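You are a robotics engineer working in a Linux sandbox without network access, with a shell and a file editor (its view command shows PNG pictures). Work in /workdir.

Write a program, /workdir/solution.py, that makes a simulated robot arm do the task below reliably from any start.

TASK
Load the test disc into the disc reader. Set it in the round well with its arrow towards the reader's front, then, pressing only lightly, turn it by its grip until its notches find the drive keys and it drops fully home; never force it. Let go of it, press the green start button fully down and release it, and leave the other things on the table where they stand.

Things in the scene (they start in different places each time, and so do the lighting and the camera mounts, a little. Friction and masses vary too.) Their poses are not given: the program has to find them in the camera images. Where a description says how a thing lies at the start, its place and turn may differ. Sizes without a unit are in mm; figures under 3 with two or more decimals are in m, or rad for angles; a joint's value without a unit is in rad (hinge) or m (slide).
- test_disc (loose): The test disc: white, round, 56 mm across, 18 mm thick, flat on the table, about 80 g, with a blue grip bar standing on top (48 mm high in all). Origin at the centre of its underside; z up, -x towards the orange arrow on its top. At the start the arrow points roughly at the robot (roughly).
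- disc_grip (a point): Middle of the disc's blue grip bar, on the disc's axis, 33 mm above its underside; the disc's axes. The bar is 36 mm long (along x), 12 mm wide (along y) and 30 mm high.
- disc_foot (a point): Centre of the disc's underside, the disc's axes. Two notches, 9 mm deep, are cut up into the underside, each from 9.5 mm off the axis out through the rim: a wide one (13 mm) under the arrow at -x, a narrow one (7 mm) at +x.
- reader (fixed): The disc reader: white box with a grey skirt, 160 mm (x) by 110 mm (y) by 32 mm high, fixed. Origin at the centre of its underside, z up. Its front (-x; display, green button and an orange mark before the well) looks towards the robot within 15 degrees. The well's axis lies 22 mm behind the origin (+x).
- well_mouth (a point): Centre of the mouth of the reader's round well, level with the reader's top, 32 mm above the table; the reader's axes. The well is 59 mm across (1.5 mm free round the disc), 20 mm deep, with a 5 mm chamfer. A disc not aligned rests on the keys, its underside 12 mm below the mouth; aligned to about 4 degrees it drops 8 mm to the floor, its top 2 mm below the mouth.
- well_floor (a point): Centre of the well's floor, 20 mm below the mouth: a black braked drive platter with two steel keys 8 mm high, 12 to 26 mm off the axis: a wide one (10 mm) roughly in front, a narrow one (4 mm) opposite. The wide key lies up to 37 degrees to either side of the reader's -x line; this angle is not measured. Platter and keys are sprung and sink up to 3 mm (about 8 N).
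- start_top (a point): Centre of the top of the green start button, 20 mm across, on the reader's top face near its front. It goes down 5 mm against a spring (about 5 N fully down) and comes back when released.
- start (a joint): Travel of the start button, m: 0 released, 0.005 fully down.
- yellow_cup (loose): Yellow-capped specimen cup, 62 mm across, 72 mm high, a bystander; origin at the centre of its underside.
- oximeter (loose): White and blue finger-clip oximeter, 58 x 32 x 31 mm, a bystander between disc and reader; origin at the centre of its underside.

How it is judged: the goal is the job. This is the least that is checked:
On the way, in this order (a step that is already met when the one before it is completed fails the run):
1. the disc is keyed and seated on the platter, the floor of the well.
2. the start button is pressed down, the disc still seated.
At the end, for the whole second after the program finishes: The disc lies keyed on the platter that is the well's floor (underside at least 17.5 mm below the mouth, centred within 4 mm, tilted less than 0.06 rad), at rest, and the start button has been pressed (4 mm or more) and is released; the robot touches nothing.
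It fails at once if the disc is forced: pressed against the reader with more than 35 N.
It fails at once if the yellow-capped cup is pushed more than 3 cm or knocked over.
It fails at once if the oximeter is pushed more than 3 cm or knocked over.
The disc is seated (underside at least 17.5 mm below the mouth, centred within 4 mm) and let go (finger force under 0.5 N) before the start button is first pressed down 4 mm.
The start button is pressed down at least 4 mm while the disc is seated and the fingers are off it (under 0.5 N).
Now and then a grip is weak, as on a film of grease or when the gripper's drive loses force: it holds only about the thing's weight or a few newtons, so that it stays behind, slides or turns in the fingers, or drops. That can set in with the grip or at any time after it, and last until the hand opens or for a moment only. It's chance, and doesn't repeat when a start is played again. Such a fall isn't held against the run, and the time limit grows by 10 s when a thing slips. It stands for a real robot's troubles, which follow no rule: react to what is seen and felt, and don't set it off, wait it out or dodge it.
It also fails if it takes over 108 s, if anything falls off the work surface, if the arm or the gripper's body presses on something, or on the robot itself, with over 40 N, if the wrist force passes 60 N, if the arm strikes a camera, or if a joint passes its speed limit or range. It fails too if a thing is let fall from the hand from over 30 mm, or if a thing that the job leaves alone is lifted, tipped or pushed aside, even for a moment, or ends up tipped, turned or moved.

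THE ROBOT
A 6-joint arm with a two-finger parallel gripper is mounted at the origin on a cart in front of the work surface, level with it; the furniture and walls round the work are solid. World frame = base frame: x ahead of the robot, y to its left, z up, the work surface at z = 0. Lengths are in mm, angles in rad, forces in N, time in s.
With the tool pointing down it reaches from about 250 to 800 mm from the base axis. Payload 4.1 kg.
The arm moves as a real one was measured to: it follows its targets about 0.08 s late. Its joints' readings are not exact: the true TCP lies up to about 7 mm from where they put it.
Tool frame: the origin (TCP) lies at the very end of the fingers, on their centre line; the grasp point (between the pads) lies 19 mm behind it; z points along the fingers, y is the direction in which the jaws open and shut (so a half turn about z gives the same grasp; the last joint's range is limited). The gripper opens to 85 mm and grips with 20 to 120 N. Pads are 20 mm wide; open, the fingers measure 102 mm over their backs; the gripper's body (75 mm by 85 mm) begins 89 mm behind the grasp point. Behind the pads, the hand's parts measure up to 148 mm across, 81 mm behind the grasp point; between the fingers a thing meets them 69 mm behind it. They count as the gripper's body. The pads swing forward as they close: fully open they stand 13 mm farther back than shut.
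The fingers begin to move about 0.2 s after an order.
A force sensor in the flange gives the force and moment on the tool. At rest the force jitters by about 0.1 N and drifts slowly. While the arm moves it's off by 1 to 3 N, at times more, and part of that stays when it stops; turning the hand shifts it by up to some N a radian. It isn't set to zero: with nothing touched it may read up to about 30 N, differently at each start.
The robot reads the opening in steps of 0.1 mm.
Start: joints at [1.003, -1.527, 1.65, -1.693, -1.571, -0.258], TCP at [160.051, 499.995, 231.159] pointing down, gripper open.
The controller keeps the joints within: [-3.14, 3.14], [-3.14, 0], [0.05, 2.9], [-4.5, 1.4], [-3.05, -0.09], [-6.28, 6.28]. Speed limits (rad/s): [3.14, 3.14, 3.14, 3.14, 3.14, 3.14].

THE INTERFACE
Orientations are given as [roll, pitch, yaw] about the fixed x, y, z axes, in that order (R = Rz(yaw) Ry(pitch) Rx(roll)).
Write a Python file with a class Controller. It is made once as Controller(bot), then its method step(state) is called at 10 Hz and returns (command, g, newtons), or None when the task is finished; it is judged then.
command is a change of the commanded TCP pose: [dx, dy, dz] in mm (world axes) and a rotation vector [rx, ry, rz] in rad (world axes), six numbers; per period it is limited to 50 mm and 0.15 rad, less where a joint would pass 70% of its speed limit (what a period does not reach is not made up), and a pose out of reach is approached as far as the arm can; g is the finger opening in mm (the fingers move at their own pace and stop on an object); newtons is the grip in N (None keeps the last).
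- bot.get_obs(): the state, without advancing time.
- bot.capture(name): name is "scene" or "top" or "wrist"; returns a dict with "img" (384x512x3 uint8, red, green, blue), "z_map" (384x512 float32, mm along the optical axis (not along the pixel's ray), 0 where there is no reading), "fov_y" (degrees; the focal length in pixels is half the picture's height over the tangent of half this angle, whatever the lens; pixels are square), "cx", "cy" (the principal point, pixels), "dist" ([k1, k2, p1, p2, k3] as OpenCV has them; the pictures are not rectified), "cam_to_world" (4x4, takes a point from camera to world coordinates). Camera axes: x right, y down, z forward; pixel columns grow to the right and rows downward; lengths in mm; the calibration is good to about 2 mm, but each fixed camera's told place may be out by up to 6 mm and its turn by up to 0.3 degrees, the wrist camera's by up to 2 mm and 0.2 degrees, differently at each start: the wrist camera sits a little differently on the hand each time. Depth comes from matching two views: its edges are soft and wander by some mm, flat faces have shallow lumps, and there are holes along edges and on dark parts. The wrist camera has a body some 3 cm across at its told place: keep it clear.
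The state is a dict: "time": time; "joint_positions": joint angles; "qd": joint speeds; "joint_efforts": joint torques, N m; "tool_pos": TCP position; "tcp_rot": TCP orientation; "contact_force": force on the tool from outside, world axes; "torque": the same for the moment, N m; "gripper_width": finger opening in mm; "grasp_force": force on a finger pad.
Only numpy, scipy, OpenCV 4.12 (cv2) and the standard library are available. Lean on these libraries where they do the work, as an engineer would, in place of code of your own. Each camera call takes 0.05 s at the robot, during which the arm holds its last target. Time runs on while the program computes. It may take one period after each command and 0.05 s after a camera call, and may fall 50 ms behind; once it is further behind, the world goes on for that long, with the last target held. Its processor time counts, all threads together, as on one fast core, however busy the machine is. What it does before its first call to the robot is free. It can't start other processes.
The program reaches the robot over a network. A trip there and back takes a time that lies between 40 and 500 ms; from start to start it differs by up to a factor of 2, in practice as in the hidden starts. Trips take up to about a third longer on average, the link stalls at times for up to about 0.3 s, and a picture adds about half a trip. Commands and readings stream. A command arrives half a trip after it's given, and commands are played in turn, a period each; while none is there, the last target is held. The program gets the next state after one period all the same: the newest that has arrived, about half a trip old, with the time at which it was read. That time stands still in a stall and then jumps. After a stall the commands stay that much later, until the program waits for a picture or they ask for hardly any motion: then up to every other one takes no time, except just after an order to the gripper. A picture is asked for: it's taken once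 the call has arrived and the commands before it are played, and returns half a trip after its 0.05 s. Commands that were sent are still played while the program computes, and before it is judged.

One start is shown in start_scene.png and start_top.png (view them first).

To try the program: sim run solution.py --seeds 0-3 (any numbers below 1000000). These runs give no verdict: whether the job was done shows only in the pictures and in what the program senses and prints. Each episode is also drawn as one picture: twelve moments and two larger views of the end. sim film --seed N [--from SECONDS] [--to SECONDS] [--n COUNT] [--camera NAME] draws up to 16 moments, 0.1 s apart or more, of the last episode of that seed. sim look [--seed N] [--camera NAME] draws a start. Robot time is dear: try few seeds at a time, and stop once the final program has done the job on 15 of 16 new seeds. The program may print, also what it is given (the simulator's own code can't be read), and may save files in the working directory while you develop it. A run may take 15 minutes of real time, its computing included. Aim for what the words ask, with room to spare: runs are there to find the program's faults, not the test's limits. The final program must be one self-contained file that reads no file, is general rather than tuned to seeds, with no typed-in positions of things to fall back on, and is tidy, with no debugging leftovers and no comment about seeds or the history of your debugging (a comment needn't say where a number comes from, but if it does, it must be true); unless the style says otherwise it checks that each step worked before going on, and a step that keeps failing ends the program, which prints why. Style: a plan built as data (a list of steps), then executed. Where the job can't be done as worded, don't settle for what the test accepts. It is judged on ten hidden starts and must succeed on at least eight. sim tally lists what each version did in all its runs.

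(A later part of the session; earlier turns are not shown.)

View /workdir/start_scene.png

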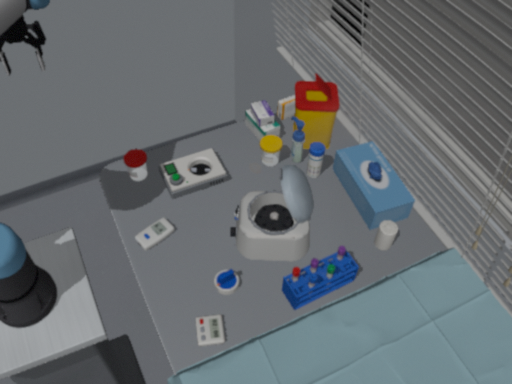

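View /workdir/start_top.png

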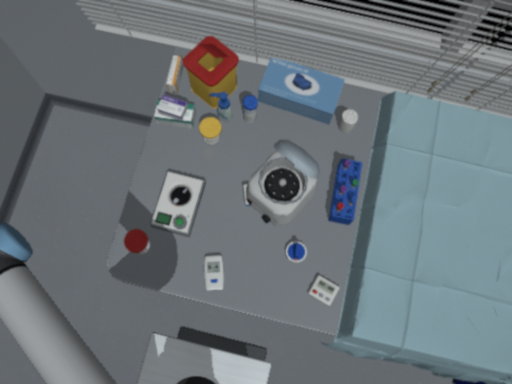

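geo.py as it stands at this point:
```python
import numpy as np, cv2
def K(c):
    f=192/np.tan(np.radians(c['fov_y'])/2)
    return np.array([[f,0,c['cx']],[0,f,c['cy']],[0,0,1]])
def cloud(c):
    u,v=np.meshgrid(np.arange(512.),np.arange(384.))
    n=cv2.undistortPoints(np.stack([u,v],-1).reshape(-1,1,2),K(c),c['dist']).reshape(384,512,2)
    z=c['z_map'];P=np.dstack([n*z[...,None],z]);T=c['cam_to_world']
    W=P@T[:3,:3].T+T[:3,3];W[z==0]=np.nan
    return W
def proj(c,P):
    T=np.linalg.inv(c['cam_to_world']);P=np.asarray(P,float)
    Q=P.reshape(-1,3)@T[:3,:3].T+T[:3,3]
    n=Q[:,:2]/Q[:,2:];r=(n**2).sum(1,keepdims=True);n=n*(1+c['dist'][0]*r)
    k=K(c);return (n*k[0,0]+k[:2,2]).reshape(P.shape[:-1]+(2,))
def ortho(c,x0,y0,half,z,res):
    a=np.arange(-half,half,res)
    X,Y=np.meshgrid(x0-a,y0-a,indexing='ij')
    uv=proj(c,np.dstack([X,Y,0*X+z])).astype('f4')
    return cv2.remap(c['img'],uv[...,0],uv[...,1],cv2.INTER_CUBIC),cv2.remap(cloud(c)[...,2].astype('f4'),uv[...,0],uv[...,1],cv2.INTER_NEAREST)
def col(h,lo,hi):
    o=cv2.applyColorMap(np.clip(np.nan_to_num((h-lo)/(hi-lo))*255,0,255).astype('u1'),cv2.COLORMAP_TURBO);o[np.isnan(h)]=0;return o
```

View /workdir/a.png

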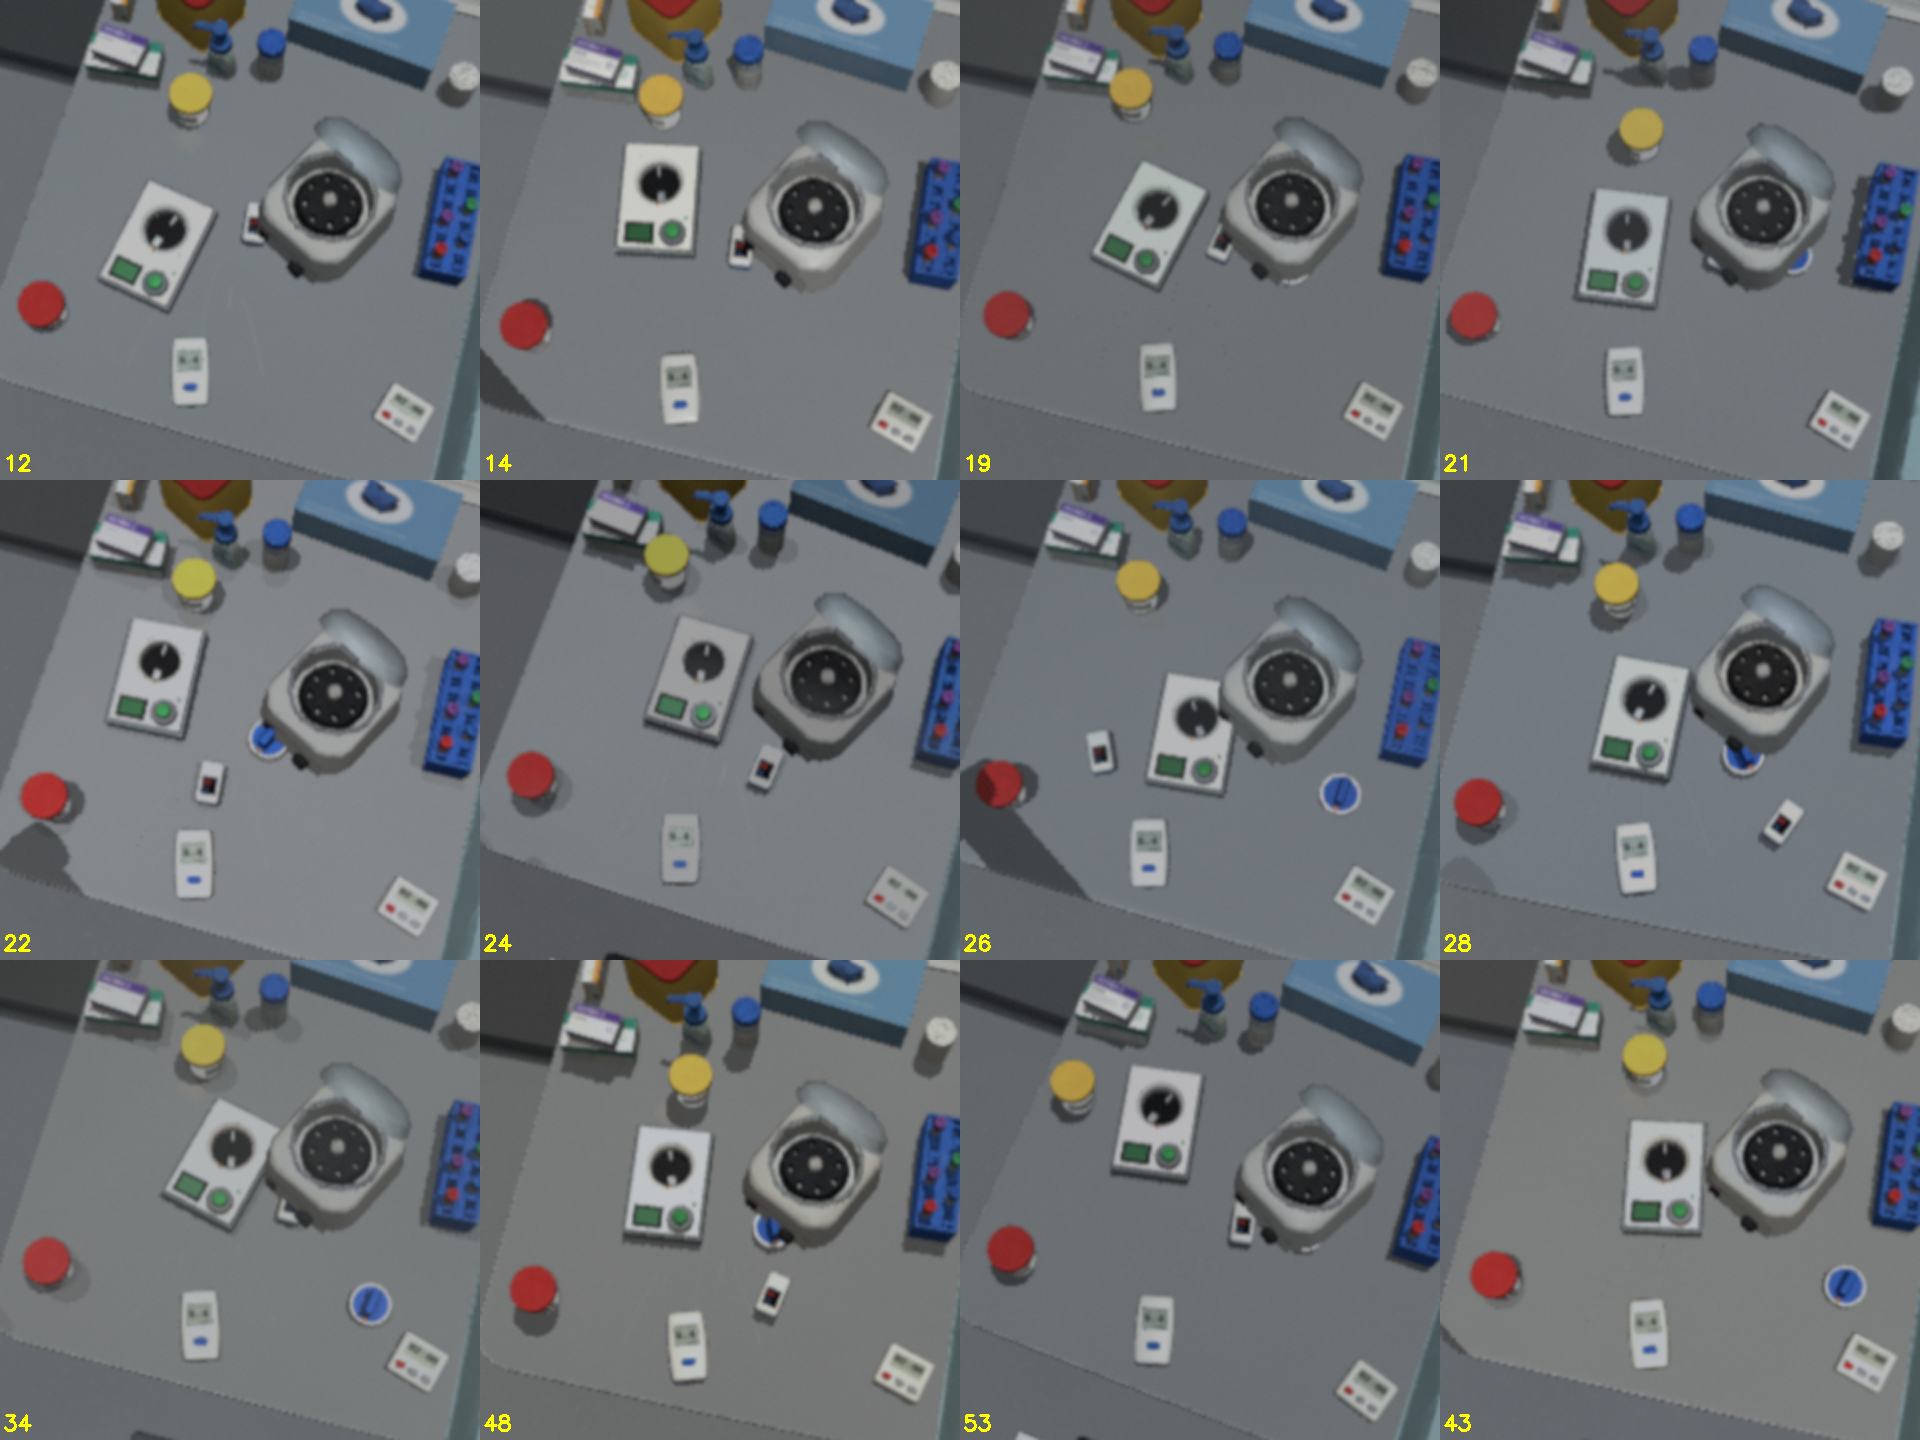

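```bash
cd /workdir; cat > exp1.py <<'E'
import pickle, numpy as np, cv2
from scipy.spatial.transform import Rotation as Rot
def down(y): return Rot.from_euler('xyz',[np.pi,0,y])
SC={524817:(0,(617,168),-0.25,(446,-13),0.35),459643:(3,(563,205),0.03,(540,-130),0.0)}
class Controller:
    def __init__(s,bot):
        s.bot=bot;s.g=85;s.n=40;s.gen=None;s.log=[];s.pics={}
    def step(s,st):
        s.st=st
        if s.gen is None:
            s.p=st['tool_pos'].copy();s.yaw=st['tcp_rot'][2];s.gen=s.run()
        r=next(s.gen,None)
        s.log.append((st,s.p.copy(),s.yaw,s.g))
        if r is None: pickle.dump((s.log,s.pics),open('d/e1_%d.pkl'%s.id,'wb'))
        return r
    def cmd(s,p,yaw):
        d=np.r_[p-s.p,0,0,yaw-s.yaw];s.p=np.array(p,float);s.yaw=yaw;return d,s.g,s.n
    def wait(s,n):
        for _ in range(n): yield s.cmd(s.p,s.yaw)
    def move(s,p,yaw,v=300,guard=None):
        p=np.array(p,float);p0,y0=s.p.copy(),s.yaw;f0=s.st['contact_force'].copy()
        n=int(max(2,np.linalg.norm(p-p0)/v*15,abs(yaw-y0)/1.2*15))+1
        for i in range(1,n+1):
            u=i/n;u=u*u*(3-2*u)
            if guard and np.linalg.norm(s.st['contact_force']-f0)>guard:
                print('guard',s.st['tool_pos'],s.st['contact_force']-f0);return False
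            yield s.cmd(p0+u*(p-p0),y0+u*(yaw-y0))
        return True
    def snap(s,n):
        yield from s.wait(5)
        s.pics[n]=s.bot.capture('wrist');s.pics[n]['st']=s.st
        yield from s.wait(1)
    def run(s):
        f=s.st['contact_force'][0]
        s.id,w,ry,d,dy=SC[524817] if abs(f-5.25)<0.3 else SC[459643]
        pi=np.pi
        yield from s.move([w[0]-150,w[1],230],pi+ry)
        yield from s.move([*w,150],pi+ry);yield from s.snap('r150')
        yield from s.move([*w,100],pi+ry);yield from s.snap('r100')
        yield from s.move([*w,60],pi+ry);yield from s.snap('r60')
        yield from s.move([*w,140],pi+ry)
        yield from s.move([430,0,140],pi)
        yield from s.move([*d,130],pi+dy);yield from s.snap('d130')
        if (yield from s.move([*d,70],pi+dy,30,8)):
            yield from s.snap('d70')
            s.g=60
            if (yield from s.move([*d,28],pi+dy,30,8)):
                yield from s.snap('d28')
                s.g=0;yield from s.wait(12);yield from s.snap('grip')
                yield from s.move([*d,60],pi+dy,60)
                yield from s.move([440,-80,60],pi+dy,100);yield from s.snap('hand')
                yield from s.move([440,-80,29],pi+dy,30,8);yield from s.wait(5)
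                s.g=60;yield from s.wait(10)
        yield from s.move([*s.p[:2],130],s.yaw);s.g=0;yield from s.wait(10);yield from s.snap('end')
E
sim run exp1.py --seeds 0; sim run exp1.py --seeds 3; python - <<'E'
import pickle,cv2,numpy as np
from geo import *
for i in (0,3):
    log,p=pickle.load(open(f'd/e1_{i}.pkl','rb'))
    R=[c['img'][...,::-1] for c in p.values()]
    R+= [R[0]*0]*(9-len(R))
    cv2.imwrite(f'a{i}.png',np.vstack([np.hstack(R[k:k+3]) for k in (0,3,6)]))
E
```

View /workdir/a0.png

View /workdir/a3.png

```text
seed 0: ran (29.72 s)
  peaks (forces smoothed over 0.04 s; joint_speed as a share of its limit): {'wrist_N': 5.51, 'joint_speed': 0.54}
seed 0 drawn, picture: /workdir/pics/film_7_0.png
1 run
seed 3: ran (30.57 s)
  peaks (forces smoothed over 0.04 s; joint_speed as a share of its limit): {'wrist_N': 4.08, 'joint_speed': 0.55}
seed 3 drawn, picture: /workdir/pics/film_8_3.png
1 run
```

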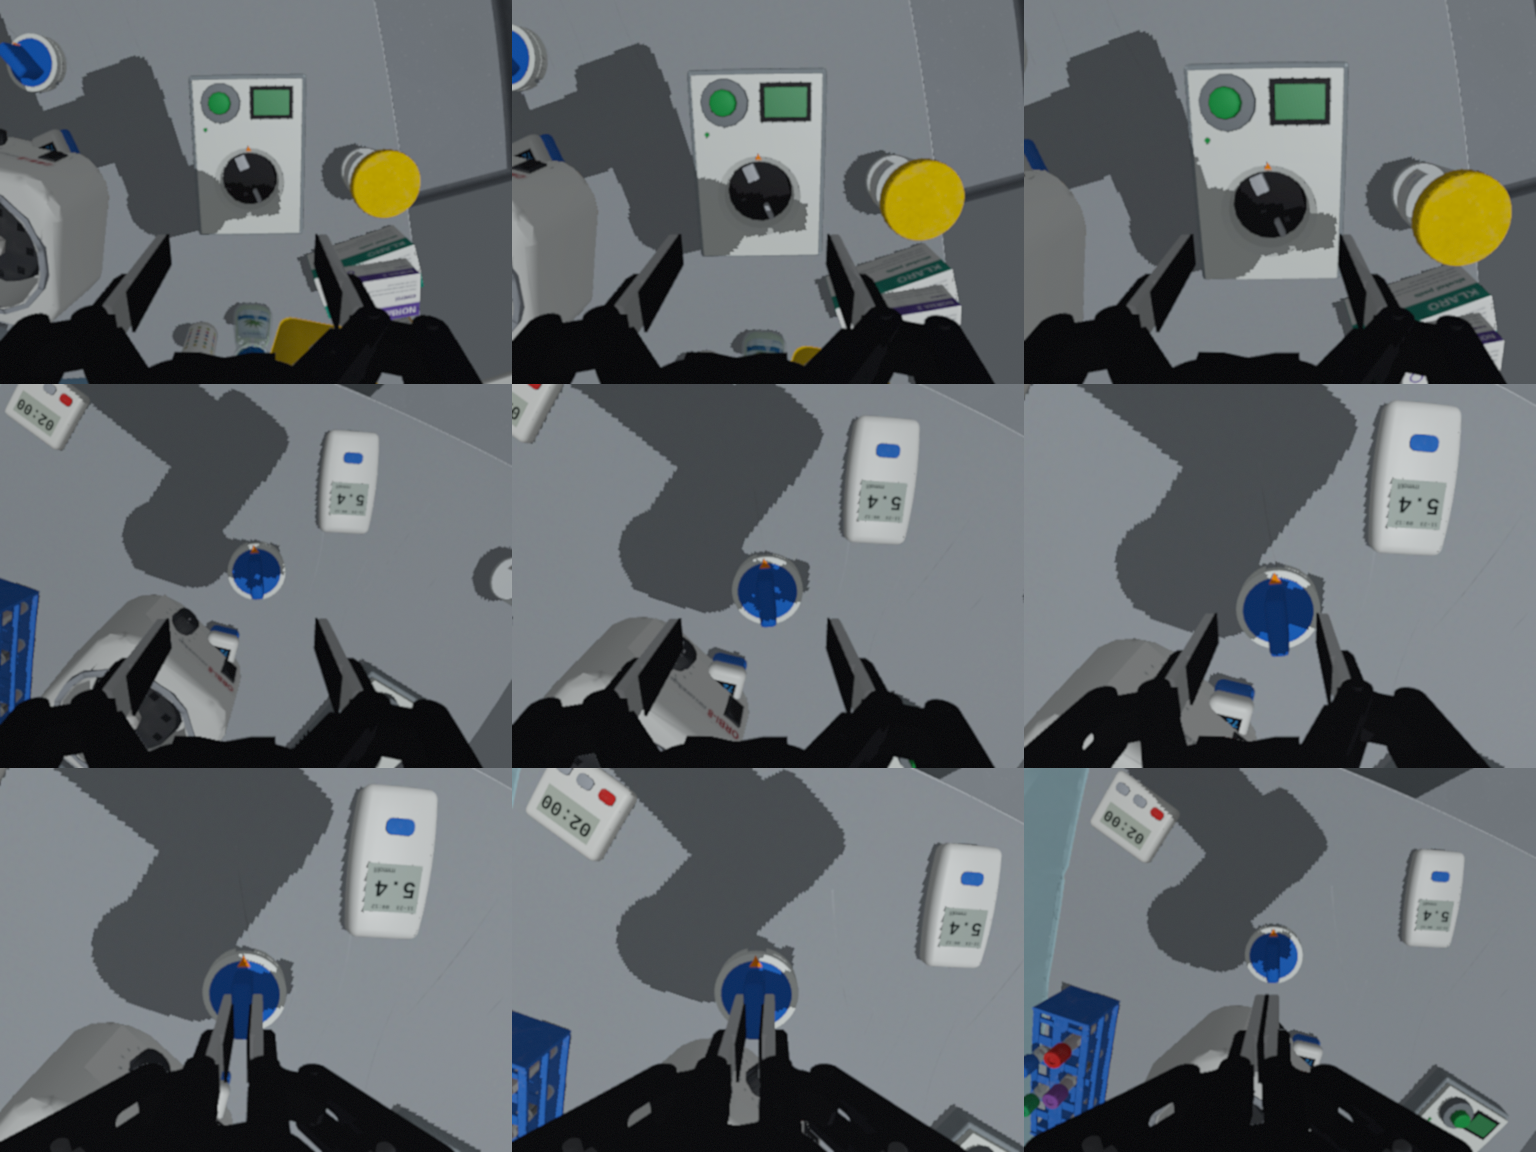

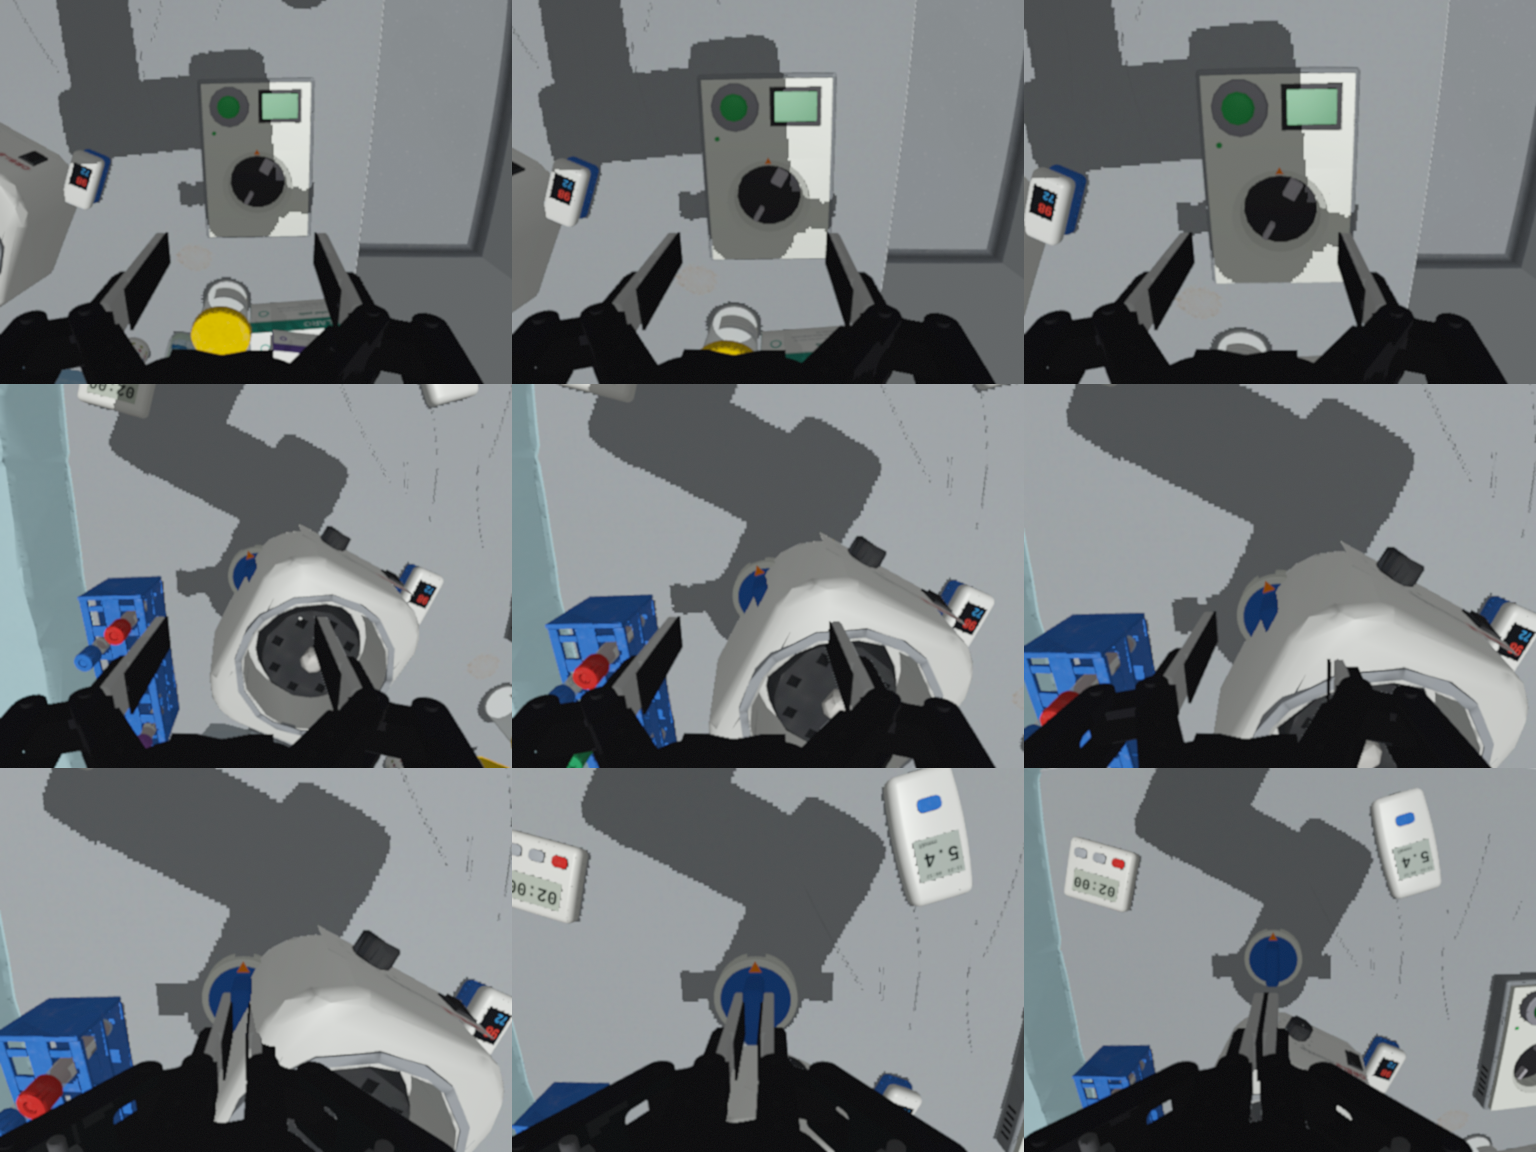

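```bash
cd /workdir; python - <<'E'
import pickle,cv2,numpy as np
from geo import *
np.set_printoptions(precision=2,suppress=True,linewidth=150)
rows=[]
for i in (0,3):
    log,p=pickle.load(open(f'd/e1_{i}.pkl','rb'))
    for k,c in p.items():
        W=cloud(c);z=W[...,2];z=z[np.abs(z)<12]
        t=c['st']['tool_pos']
        r=np.linalg.norm(W[...,:2]-t[:2],axis=2)
        print(i,k,t,'table',np.median(z).round(2),'ring',np.median(W[...,2][(r>38)&(r<48)&(W[...,2]<45)]).round(2),c['st']['gripper_width'],c['st']['grasp_force'])
    c=p['r60'];t=c['st']['tool_pos']
    a,h=ortho(c,t[0]-20,t[1],100,32,.4)
    c=p['hand'];t=c['st']['tool_pos']
    b,hb=ortho(c,t[0],t[1],40,t[2]-10,.16)
    rows.append(np.hstack([a[...,::-1],col(h,0,50),b[...,::-1],col(hb,30,90)]))
    if i==0:
        for st,pp,y,g in log[::2]: print(round(st['time'],2),pp,st['tool_pos']-pp,st['contact_force']-log[0][0]['contact_force'],g,round(st['gripper_width'],1),round(st['grasp_force'],1))
cv2.imwrite('a.png',np.vstack(rows))
E
```

View /workdir/a.png

```text
0 r150 [616.98 167.98 149.87] table -1.92 ring 29.07 84.985 0.0
0 r100 [616.98 168.01  99.94] table -1.99 ring 29.11 84.985 0.0
0 r60 [616.98 167.99  59.94] table -1.98 ring 29.15 84.985 0.0
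0 d130 [445.99 -13.   129.97] table -2.37 ring -2.67 84.985 0.0
0 d70 [446. -13.  70.] table -2.32 ring -2.56 84.985 0.0
0 d28 [446. -13.  28.] table -2.21 ring -2.41 60.03 0.0
0 grip [446.19 -13.06  28.21] table -2.23 ring -2.49 9.085 41.55109941959381
0 hand [439.96 -79.99  59.95] table -2.28 ring -2.43 9.085 41.14354848861694
0 end [440. -80. 130.] table -2.32 ring -2.67 0.0 0.0
0.0 [161.74 498.17 231.15] [-1.69  1.83  0.01] [0. 0. 0.] 85 85.4 0.0
0.11 [174.35 484.52 231.11] [-14.3   15.47   0.05] [-0.06  0.12 -0.  ] 85 85.4 0.0
0.27 [197.26 459.75 231.02] [-35.85  38.77   0.12] [-0.81  0.19 -0.28] 85 85.4 0.0
0.47 [228.04 426.46 230.9 ] [-55.25  59.79   0.18] [-0.4   0.93 -1.09] 85 85.0 0.0
0.68 [264.27 387.27 230.77] [-69.19  74.98   0.27] [-4.36  1.95 -0.17] 85 85.0 0.0
0.88 [303.52 344.82 230.62] [-78.33  84.98   0.32] [-4.62 -0.44 -1.06] 85 85.0 0.0
1.11 [343.38 301.7  230.47] [-77.65  84.4    0.33] [-4.42  1.03 -1.1 ] 85 85.0 0.0
1.29 [381.43 260.56 230.32] [-79.81  86.77   0.34] [-7.63 -1.56 -0.35] 85 85.0 0.0
1.5 [415.23 223.99 230.2 ] [-72.2   78.55   0.31] [-6.65  0.39 -0.45] 85 85.0 0.0
1.69 [442.38 194.63 230.09] [-62.91  68.44   0.24] [-8.16 -3.51 -1.3 ] 85 85.0 0.0
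1.89 [460.44 175.09 230.02] [-47.02  51.13   0.19] [-6.69 -3.67 -0.02] 85 85.0 0.0
2.1 [467. 168. 230.] [-27.98  30.41   0.12] [-9.25 -5.08  0.25] 85 85.0 0.0
2.31 [485.93 168.   219.9 ] [-27.15   8.92  10.09] [-8.09 -5.34  0.65] 85 85.0 0.0
2.5 [529.55 168.   196.64] [-62.9    0.58  33.24] [-9.67 -6.43 -0.86] 85 85.0 0.0
2.67 [578.11 168.   170.74] [-98.93   0.07  53.2 ] [-9.61 -5.47 -0.31] 85 85.0 0.0
2.9 [611.86 168.   152.74] [-88.61   0.07  47.74] [-8.77 -6.95  0.26] 85 85.0 0.0
3.06 [617. 168. 150.] [-55.29   0.03  29.79] [-8.22 -5.76  0.88] 85 85.0 0.0
3.3 [617. 168. 150.] [-9.42 -0.07  4.79] [-7.87 -6.43 -2.04] 85 85.0 0.0
3.51 [617. 168. 150.] [-0.12 -0.05 -0.22] [-9.73 -5.28 -0.25] 85 85.0 0.0
4.11 [617.   168.   137.04] [ 0.    0.   12.96] [-9.9  -5.5  -0.45] 85 85.0 0.0
4.29 [617. 168. 100.] [ 0. -0. 50.] [-10.01  -5.54  -0.57] 85 85.0 0.0
4.47 [617. 168. 100.] [ 0.37  0.03 38.43] [-8.96 -5.19  1.55] 85 85.0 0.0
4.69 [617. 168. 100.] [-0.28 -0.02  2.37] [-9.23 -6.72 -1.55] 85 85.0 0.0
4.91 [617. 168. 100.] [-0.02  0.01 -0.06] [-8.81 -6.25 -0.61] 85 85.0 0.0
5.53 [617.   168.    70.37] [-0.    0.   29.63] [-9.13 -6.37 -0.62] 85 85.0 0.0
5.72 [617. 168.  60.] [ 0.31  0.04 37.13] [-7.6  -6.83  2.17] 85 85.0 0.0
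5.92 [617. 168.  60.] [-0.13 -0.01  8.59] [-8.16 -5.93  0.02] 85 85.0 0.0
6.12 [617. 168.  60.] [-0.13 -0.02 -0.17] [-9.02 -5.39 -0.85] 85 85.0 0.0
6.69 [617.   168.    68.32] [ 0.   -0.   -8.32] [-8.72 -5.62 -0.58] 85 85.0 0.0
6.89 [617.   168.   111.84] [ -0.     0.   -51.85] [-8.66 -5.77 -0.35] 85 85.0 0.0
7.09 [617. 168. 140.] [ -0.29  -0.02 -70.11] [-9.84 -5.22 -2.1 ] 85 85.0 0.0
7.29 [605.08 157.29 140.  ] [ 12.12  10.71 -29.35] [-10.21  -6.91  -0.97] 85 85.0 0.0
7.48 [574.78 130.07 140.  ] [42.48 37.87 -1.38] [-7.98 -5.13  0.71] 85 85.0 0.0
7.68 [534.27  93.67 140.  ] [73.01 65.56 -0.05] [-8.84 -5.12 -0.21] 85 85.0 0.0
7.89 [491.71  55.44 140.  ] [86.22 77.24  0.04] [-7.11 -4.62  0.05] 85 85.0 0.0
8.09 [455.28  22.71 140.  ] [83.09 74.28  0.16] [-9.   -5.62  0.48] 85 85.0 0.0
8.28 [433.15   2.83 140.  ] [64.52 57.56  0.22] [-8.09 -6.7  -1.03] 85 85.0 0.0
8.49 [431.66  -1.35 138.96] [27.19 26.99  1.22] [-9.87 -7.08  0.44] 85 85.0 0.0
8.68 [440.37  -8.42 133.52] [-4.49 13.59  6.58] [-9.65 -9.01 -1.37] 85 85.0 0.0
8.89 [446. -13. 130.] [-14.38  11.78   9.12] [-9.75 -8.07 -0.24] 85 85.0 0.0
9.06 [446. -13. 130.] [-8.06  6.58  5.12] [-10.4   -9.45   0.37] 85 85.0 0.0
9.29 [446. -13. 130.] [-0.5   0.36  0.27] [ -7.18 -10.65  -0.91] 85 85.0 0.0
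9.45 [446. -13. 130.] [-0.01 -0.   -0.03] [-8.25 -9.93 -0.72] 85 85.0 0.0
10.07 [446.   -13.   129.28] [-0.    0.01  0.71] [ -8.38 -10.31  -0.5 ] 85 85.0 0.0
10.24 [446.   -13.   127.26] [0.   0.   2.73] [ -8.13 -10.21  -0.41] 85 85.0 0.0
10.43 [446.   -13.   124.13] [ 0.01 -0.    5.3 ] [ -8.03 -10.2   -0.49] 85 85.0 0.0
10.67 [446.   -13.   120.07] [ 0.01 -0.    7.19] [ -7.44 -10.64   0.65] 85 85.0 0.0
10.86 [446.  -13.  115.3] [0.01 0.   9.28] [ -8.56 -10.1    0.53] 85 85.0 0.0
11.07 [446.   -13.   109.99] [ 0.01  0.   10.49] [ -8.18 -10.31  -0.42] 85 85.0 0.0
11.28 [446.   -13.   104.34] [ 0.01 -0.   11.21] [ -9.48 -10.51  -0.21] 85 85.0 0.0
11.44 [446.   -13.    98.55] [ 0.01 -0.   12.63] [ -8.17 -10.76  -0.88] 85 85.0 0.0
11.67 [446.  -13.   92.8] [ 0.01 -0.   12.08] [ -8.21 -10.81   0.1 ] 85 85.0 0.0
11.88 [446.  -13.   87.3] [ 0.01 -0.   11.56] [ -8.05 -10.73  -0.34] 85 85.0 0.0
12.07 [446.   -13.    82.24] [ 0.    0.   10.88] [-7.82 -9.96 -0.14] 85 85.0 0.0
12.24 [446.  -13.   77.8] [ 0.  -0.  10.7] [-8.31 -9.74  0.28] 85 85.0 0.0
12.46 [446.   -13.    74.18] [-0.   -0.    8.73] [-8.51 -9.98 -0.05] 85 85.0 0.0
12.68 [446.   -13.    71.58] [-0.    0.    6.47] [ -8.32 -10.42  -0.32] 85 85.0 0.0
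12.86 [446.   -13.    70.18] [-0.    0.    4.47] [ -8.08 -10.62   0.07] 85 85.0 0.0
13.07 [446. -13.  70.] [-0.02  0.01  1.72] [ -7.27 -10.15   0.25] 85 85.0 0.0
13.26 [446. -13.  70.] [-0.02  0.    0.33] [ -8.31 -10.66  -0.3 ] 85 85.0 0.0
13.47 [446. -13.  70.] [-0.01  0.   -0.01] [ -9.07 -10.76  -0.  ] 85 85.0 0.0
14.02 [446.   -13.    69.75] [-0.    0.    0.25] [ -8.92 -10.64   0.23] 60 85.0 0.0
14.23 [446.   -13.    67.87] [-0.   -0.    2.12] [ -8.96 -10.71   0.25] 60 85.0 0.0
14.45 [446.   -13.    64.48] [0.   0.   5.26] [ -8.84 -10.88   0.24] 60 85.0 0.0
14.66 [446.   -13.    59.95] [ 0.02 -0.01  8.22] [ -8.38 -10.45  -0.58] 60 60.0 0.0
14.86 [446.   -13.    54.66] [ 0.01 -0.   10.32] [ -8.46 -10.71  -0.04] 60 60.0 0.0
15.04 [446. -13.  49.] [ 0.01 -0.   12.  ] [ -8.95 -10.54   0.21] 60 60.0 0.0
15.25 [446.   -13.    43.34] [ 0.01 -0.   12.3 ] [ -7.88 -10.13   0.09] 60 60.0 0.0
15.45 [446.   -13.    38.05] [ 0.   -0.   11.97] [-7.95 -9.66  0.18] 60 60.0 0.0
15.66 [446.   -13.    33.52] [ 0.    0.   10.59] [ -6.62 -10.27  -0.86] 60 60.0 0.0
15.86 [446.   -13.    30.13] [ 0.   -0.    8.64] [-8.65 -9.92 -0.02] 60 60.0 0.0
16.06 [446.   -13.    28.25] [-0.01  0.    5.86] [ -7.77 -10.38  -0.08] 60 60.0 0.0
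16.26 [446. -13.  28.] [-0.01 -0.    2.56] [ -8.37 -10.43   0.42] 60 60.0 0.0
16.4 [446. -13.  28.] [-0.02  0.01  0.9 ] [ -9.12 -10.73  -0.04] 60 60.0 0.0
16.62 [446. -13.  28.] [-0.01  0.01 -0.  ] [-7.8  -9.99 -0.28] 60 60.0 0.0
17.24 [446. -13.  28.] [ 0. -0. -0.] [-7.71 -9.89 -0.26] 0 60.0 0.0
17.44 [446. -13.  28.] [ 0.    0.01 -0.01] [ -7.85 -10.07  -0.37] 0 60.0 0.0
17.62 [446. -13.  28.] [ 0.   -0.01 -0.  ] [ -7.85 -10.13  -0.44] 0 60.0 0.0
17.83 [446. -13.  28.] [ 0.   -0.01  0.  ] [-8.05 -9.96 -0.63] 0 31.6 0.0
18.04 [446. -13.  28.] [ 0.19 -0.06  0.21] [ -8.24 -10.15   4.14] 0 9.1 41.6
18.25 [446. -13.  28.] [ 0.19 -0.07  0.21] [ -8.35 -10.21   4.28] 0 9.1 41.6
18.38 [446. -13.  28.] [ 0.19 -0.07  0.21] [ -8.38 -10.06   4.18] 0 9.1 41.6
18.65 [446. -13.  28.] [ 0.19 -0.07  0.21] [ -8.19 -10.1    3.94] 0 9.1 41.6
18.82 [446. -13.  28.] [ 0.19 -0.07  0.21] [ -8.2  -10.35   4.08] 0 9.1 41.6
19.45 [446.  -13.   29.1] [ 0.19 -0.07 -0.89] [ -8.36 -10.23   4.2 ] 0 9.1 41.6
19.62 [446.  -13.   36.3] [ 0.2  -0.07 -8.08] [ -8.09 -10.15   3.99] 0 9.1 41.6
19.85 [446.   -13.    46.66] [ -0.1    0.04 -17.55] [ -8.38 -10.59  -1.62] 0 9.1 41.1
20.05 [446.   -13.    55.96] [ -0.08   0.03 -20.12] [ -8.35 -10.32  -1.88] 0 9.1 41.1
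20.23 [446. -13.  60.] [ -0.04   0.02 -14.87] [ -8.78 -10.86  -2.06] 0 9.1 41.1
20.43 [445.48 -18.84  60.  ] [ 0.52  5.84 -5.64] [ -7.31 -10.26  -1.71] 0 9.1 41.1
20.65 [444.2  -33.14  60.  ] [ 1.81 19.99 -0.24] [ -7.44 -10.03  -1.59] 0 9.1 41.1
20.83 [442.59 -51.06  60.  ] [ 2.94 33.32 -0.04] [ -8.01 -10.13  -0.53] 0 9.1 41.1
21.05 [441.1  -67.77  60.  ] [ 3.15 35.43 -0.04] [ -9.21 -10.03  -1.05] 0 9.1 41.1
21.24 [440.14 -78.44  60.  ] [ 2.6  29.17 -0.04] [ -7.32 -10.12  -0.63] 0 9.1 41.1
21.39 [440. -80.  60.] [ 1.58 17.78 -0.05] [-8.37 -9.85 -1.21] 0 9.1 41.1
21.64 [440. -80.  60.] [ 0.2   2.57 -0.05] [-8.02 -9.25 -1.79] 0 9.1 41.1
21.85 [440. -80.  60.] [-0.05  0.02 -0.06] [-7.45 -9.19 -0.64] 0 9.1 41.1
22.52 [440.   -80.    59.65] [-0.04  0.03  0.3 ] [-7.73 -9.14 -0.81] 0 9.1 41.1
22.74 [440.   -80.    57.14] [-0.04  0.03  2.81] [-7.68 -9.23 -0.61] 0 9.1 41.1
22.94 [440.   -80.    52.81] [-0.01  0.01  6.67] [-7.92 -9.19 -0.43] 0 9.1 41.1
23.12 [440.   -80.    47.39] [-0.02  0.01  9.97] [ -8.35 -10.26  -0.5 ] 0 9.1 41.1
23.34 [440.   -80.    41.61] [-0.03  0.02 10.97] [-7.7  -9.92 -0.69] 0 9.1 41.1
23.52 [440.   -80.    36.19] [-0.03  0.02 11.69] [-8.22 -9.71 -0.49] 0 9.1 41.1
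23.73 [440.   -80.    31.86] [-0.05  0.02 10.02] [ -8.28 -10.63  -0.37] 0 9.1 41.1
23.91 [440.   -80.    29.35] [-0.04  0.02  7.53] [ -8.04 -10.1   -0.99] 0 9.1 41.1
24.06 [440. -80.  29.] [-0.05  0.04  4.37] [ -8.06 -10.4   -1.87] 0 9.1 41.1
24.32 [440. -80.  29.] [-0.07  0.04  0.49] [ -7.98 -10.91   0.07] 0 9.1 41.1
24.5 [440. -80.  29.] [-0.04  0.02  0.19] [ -8.21 -10.92  -0.26] 0 9.1 41.1
24.71 [440. -80.  29.] [-0.04  0.03 -0.05] [ -8.16 -10.17  -0.14] 60 9.1 41.1
24.94 [440. -80.  29.] [-0.04  0.03 -0.05] [ -8.11 -10.04  -0.25] 60 9.1 41.1
25.14 [440. -80.  29.] [-0.04  0.02 -0.05] [ -8.24 -10.19   0.67] 60 13.8 0.0
25.31 [440. -80.  29.] [-0.01 -0.   -0.01] [ -8.26 -10.03   0.66] 60 38.8 0.0
25.53 [440. -80.  29.] [-0.    0.   -0.01] [-8.5  -9.93  0.57] 60 60.0 0.0
25.73 [440.   -80.    55.19] [  0.    -0.   -26.19] [ -8.38 -10.13   0.57] 60 60.0 0.0
25.78 [440.   -80.   103.81] [ -0.     0.01 -74.82] [-8.18 -9.87  0.47] 60 60.0 0.0
26.12 [440. -80. 130.] [  0.08  -0.04 -93.52] [ -7.63 -11.16  -2.54] 60 60.0 0.0
26.32 [440. -80. 130.] [  0.05  -0.03 -59.37] [ -8.69 -10.78  -0.97] 0 60.0 0.0
26.54 [440. -80. 130.] [  0.43  -0.2  -10.46] [ -7.81 -10.05   0.39] 0 60.0 0.0
26.74 [440. -80. 130.] [ 0.14 -0.06  0.08] [ -8.22 -10.43  -0.84] 0 60.0 0.0
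26.92 [440. -80. 130.] [0.   0.01 0.  ] [ -8.11 -10.82  -0.95] 0 40.4 0.0
27.14 [440. -80. 130.] [-0.    0.   -0.01] [ -8.18 -10.88  -0.96] 0 6.6 0.0
27.32 [440. -80. 130.] [ 0.  0. -0.] [ -8.14 -10.67  -0.85] 0 0.0 0.0
27.54 [440. -80. 130.] [ 0.    0.01 -0.  ] [ -7.96 -10.75  -0.84] 0 0.0 0.0
27.74 [440. -80. 130.] [ 0. -0. -0.] [ -8.1  -10.8   -0.94] 0 0.0 0.0
3 r150 [563.   204.98 149.93] table -2.43 ring 28.48 84.985 0.0
3 r100 [562.99 205.    99.97] table -2.39 ring 28.7 84.985 0.0
3 r60 [562.98 204.99  59.95] table -2.33 ring 28.9 84.985 0.0
3 d130 [ 539.98 -130.03  129.93] table -2.46 ring -2.9 84.985 0.0
3 d70 [ 540. -130.   70.] table -2.34 ring -2.66 84.985 0.0
3 d28 [ 539.99 -130.01   28.  ] table -2.22 ring -2.38 60.03 0.0
3 grip [ 540.18 -130.08   28.23] table -2.25 ring -2.55 9.085 41.99112832546234
3 hand [439.95 -79.97  59.95] table -2.5 ring -2.66 9.085 41.61774158477783
3 end [440.01 -80.   130.  ] table -2.61 ring -3.11 0.0 0.0
```

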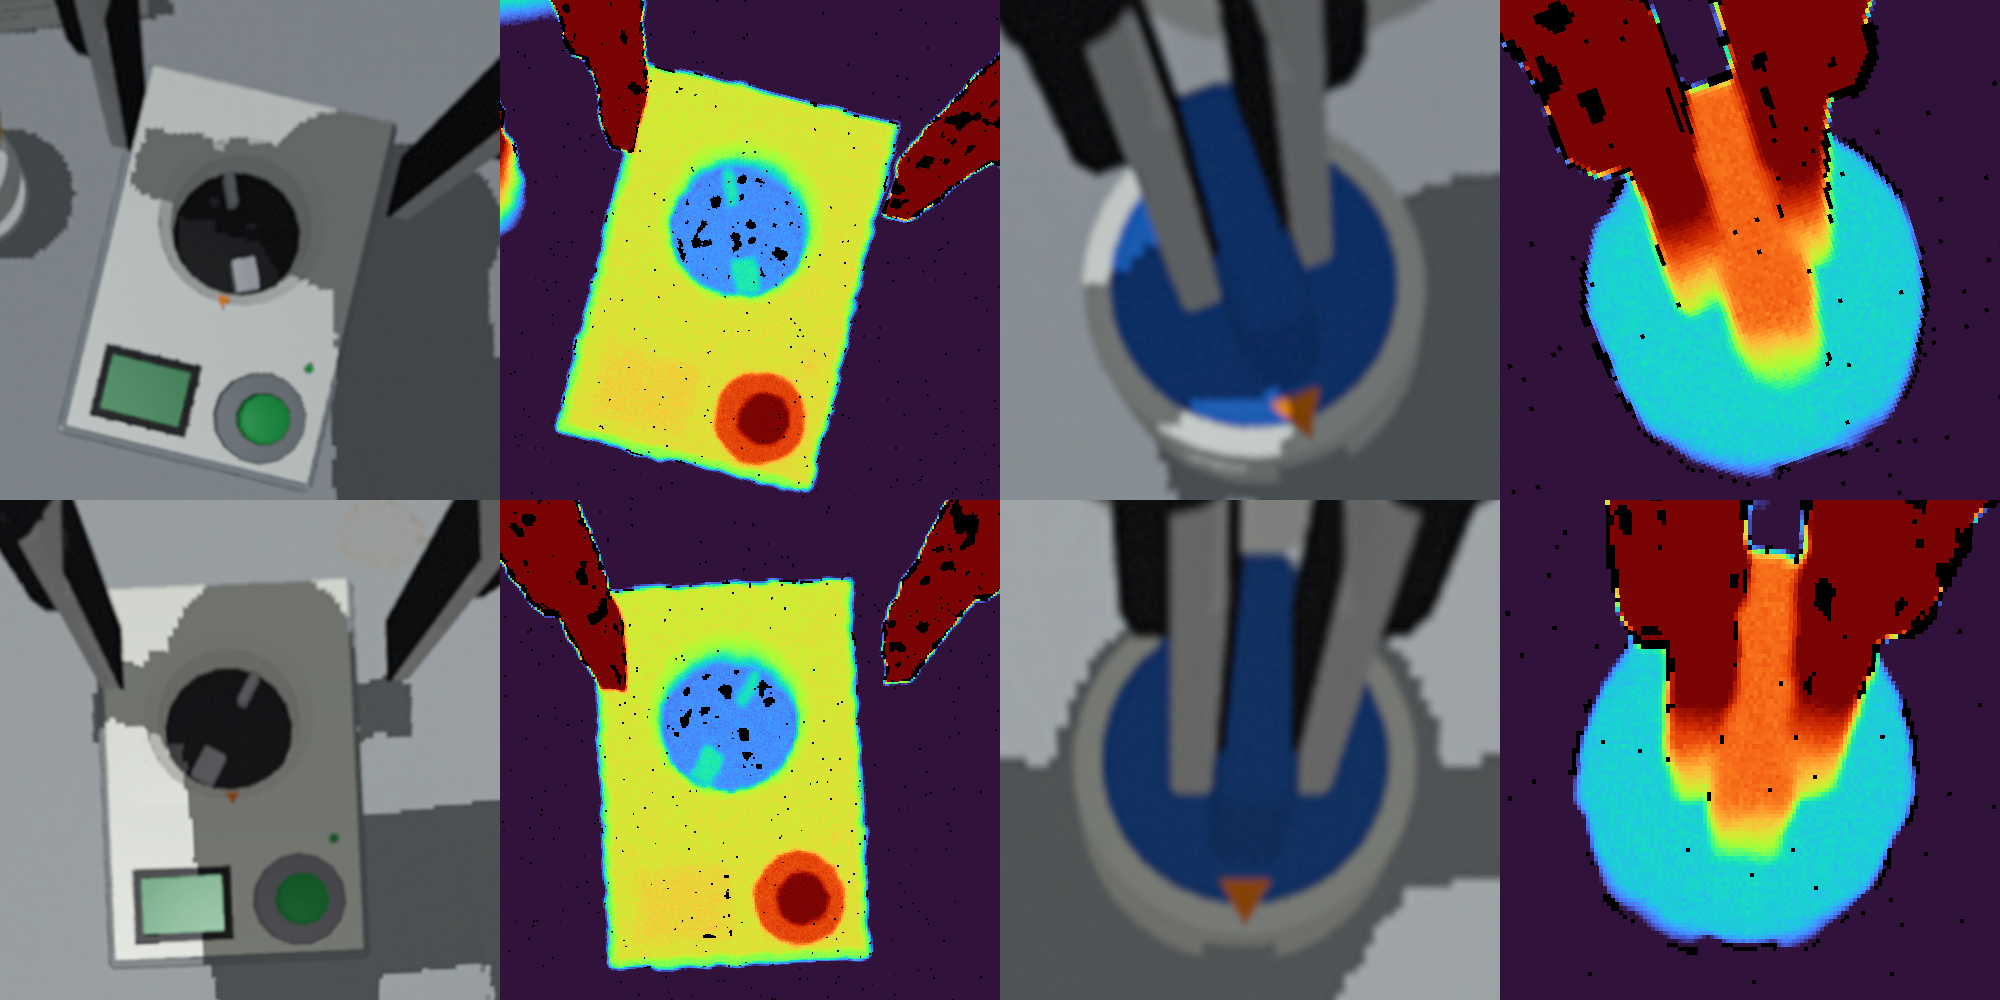

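```bash
cd /workdir; python - <<'E'
import pickle,cv2,numpy as np
from geo import *
np.set_printoptions(precision=2,suppress=True,linewidth=150)
for i in (0,3):
    log,p=pickle.load(open(f'd/e1_{i}.pkl','rb'))
    c=p['r60'];W=cloud(c);im=c['img'].astype(float);R,G,B=im.transpose(2,0,1);t=c['st']['tool_pos']
    r=np.linalg.norm(W[...,:2]-t[:2],axis=2)
    top=np.nanmedian(W[...,2][(r>38)&(r<48)&(W[...,2]<45)])
    m=(np.abs(W[...,2]-top)<3)&(r<130); m=cv2.morphologyEx(m.astype('u1'),cv2.MORPH_OPEN,np.ones((3,3)))>0
    rect=cv2.minAreaRect(W[m][:,:2].astype('f4'));print(rect)
    a=np.radians((rect[2]+45)%90-45);Rz=np.array([[np.cos(a),-np.sin(a)],[np.sin(a),np.cos(a)]])
    g=((G-R)/(G+R+1)>.12)&((G-B)/(G+B+1)>.06)&(r<120)&np.isfinite(r)
    n,l,s,_=cv2.connectedComponentsWithStats(g.astype('u1'))
    for k in range(1,n):
        if s[k,4]>30:
            P=W[l==k];q=(P[:,:2]-rect[0])@Rz;print(s[k,4],np.median(q,0),np.ptp(q,axis=0),np.median(P[:,2])-top,np.median(im[l==k],0))
    print('floor',np.nanmedian(W[...,2][r<10])-top,np.median(im[r<10],0))
    c=p['end'];W=cloud(c);im=c['img'].astype(float);R,G,B=im.transpose(2,0,1)
    r=np.linalg.norm(W[...,:2]-c['st']['tool_pos'][:2],axis=2)
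    b=((B-R)/(B+R+10)>.33)&(r<40)&(W[...,2]<20);print(cv2.minEnclosingCircle(W[b][:,:2].astype('f4')),np.median(W[b][:,2]),np.median(im[b],0))
E
```

```text
((594.7557983398438, 204.01580810546875), (160.39437866210938, 152.0812225341797), 76.68556213378906)
1928 [-53.9   -6.85] [23.6  33.44] 2.0114582490231356 [ 78. 136.  99.]
879 [-53.97 -51.63] [19.55 20.38] 21.313336205231565 [ 33. 130.  66.]
floor -19.529215136148935 [14. 14. 16.]
((435.2340393066406, -80.699951171875), 22.509746551513672) 15.981857887394312 [18. 49. 93.]
((536.2438354492188, 212.67312622070312), (151.96426391601562, 102.87532043457031), 2.4740822315216064)
1863 [-53.9   21.48] [24.29 33.59] 2.1513019393723027 [140. 187. 155.]
907 [-53.94 -23.54] [20.29 20.38] 21.36410755203613 [24. 88. 43.]
floor -19.595419507934864 [20. 20. 22.]
((439.36138916015625, -79.38479614257812), 22.573932647705078) 15.561409629485667 [16. 46. 92.]
```

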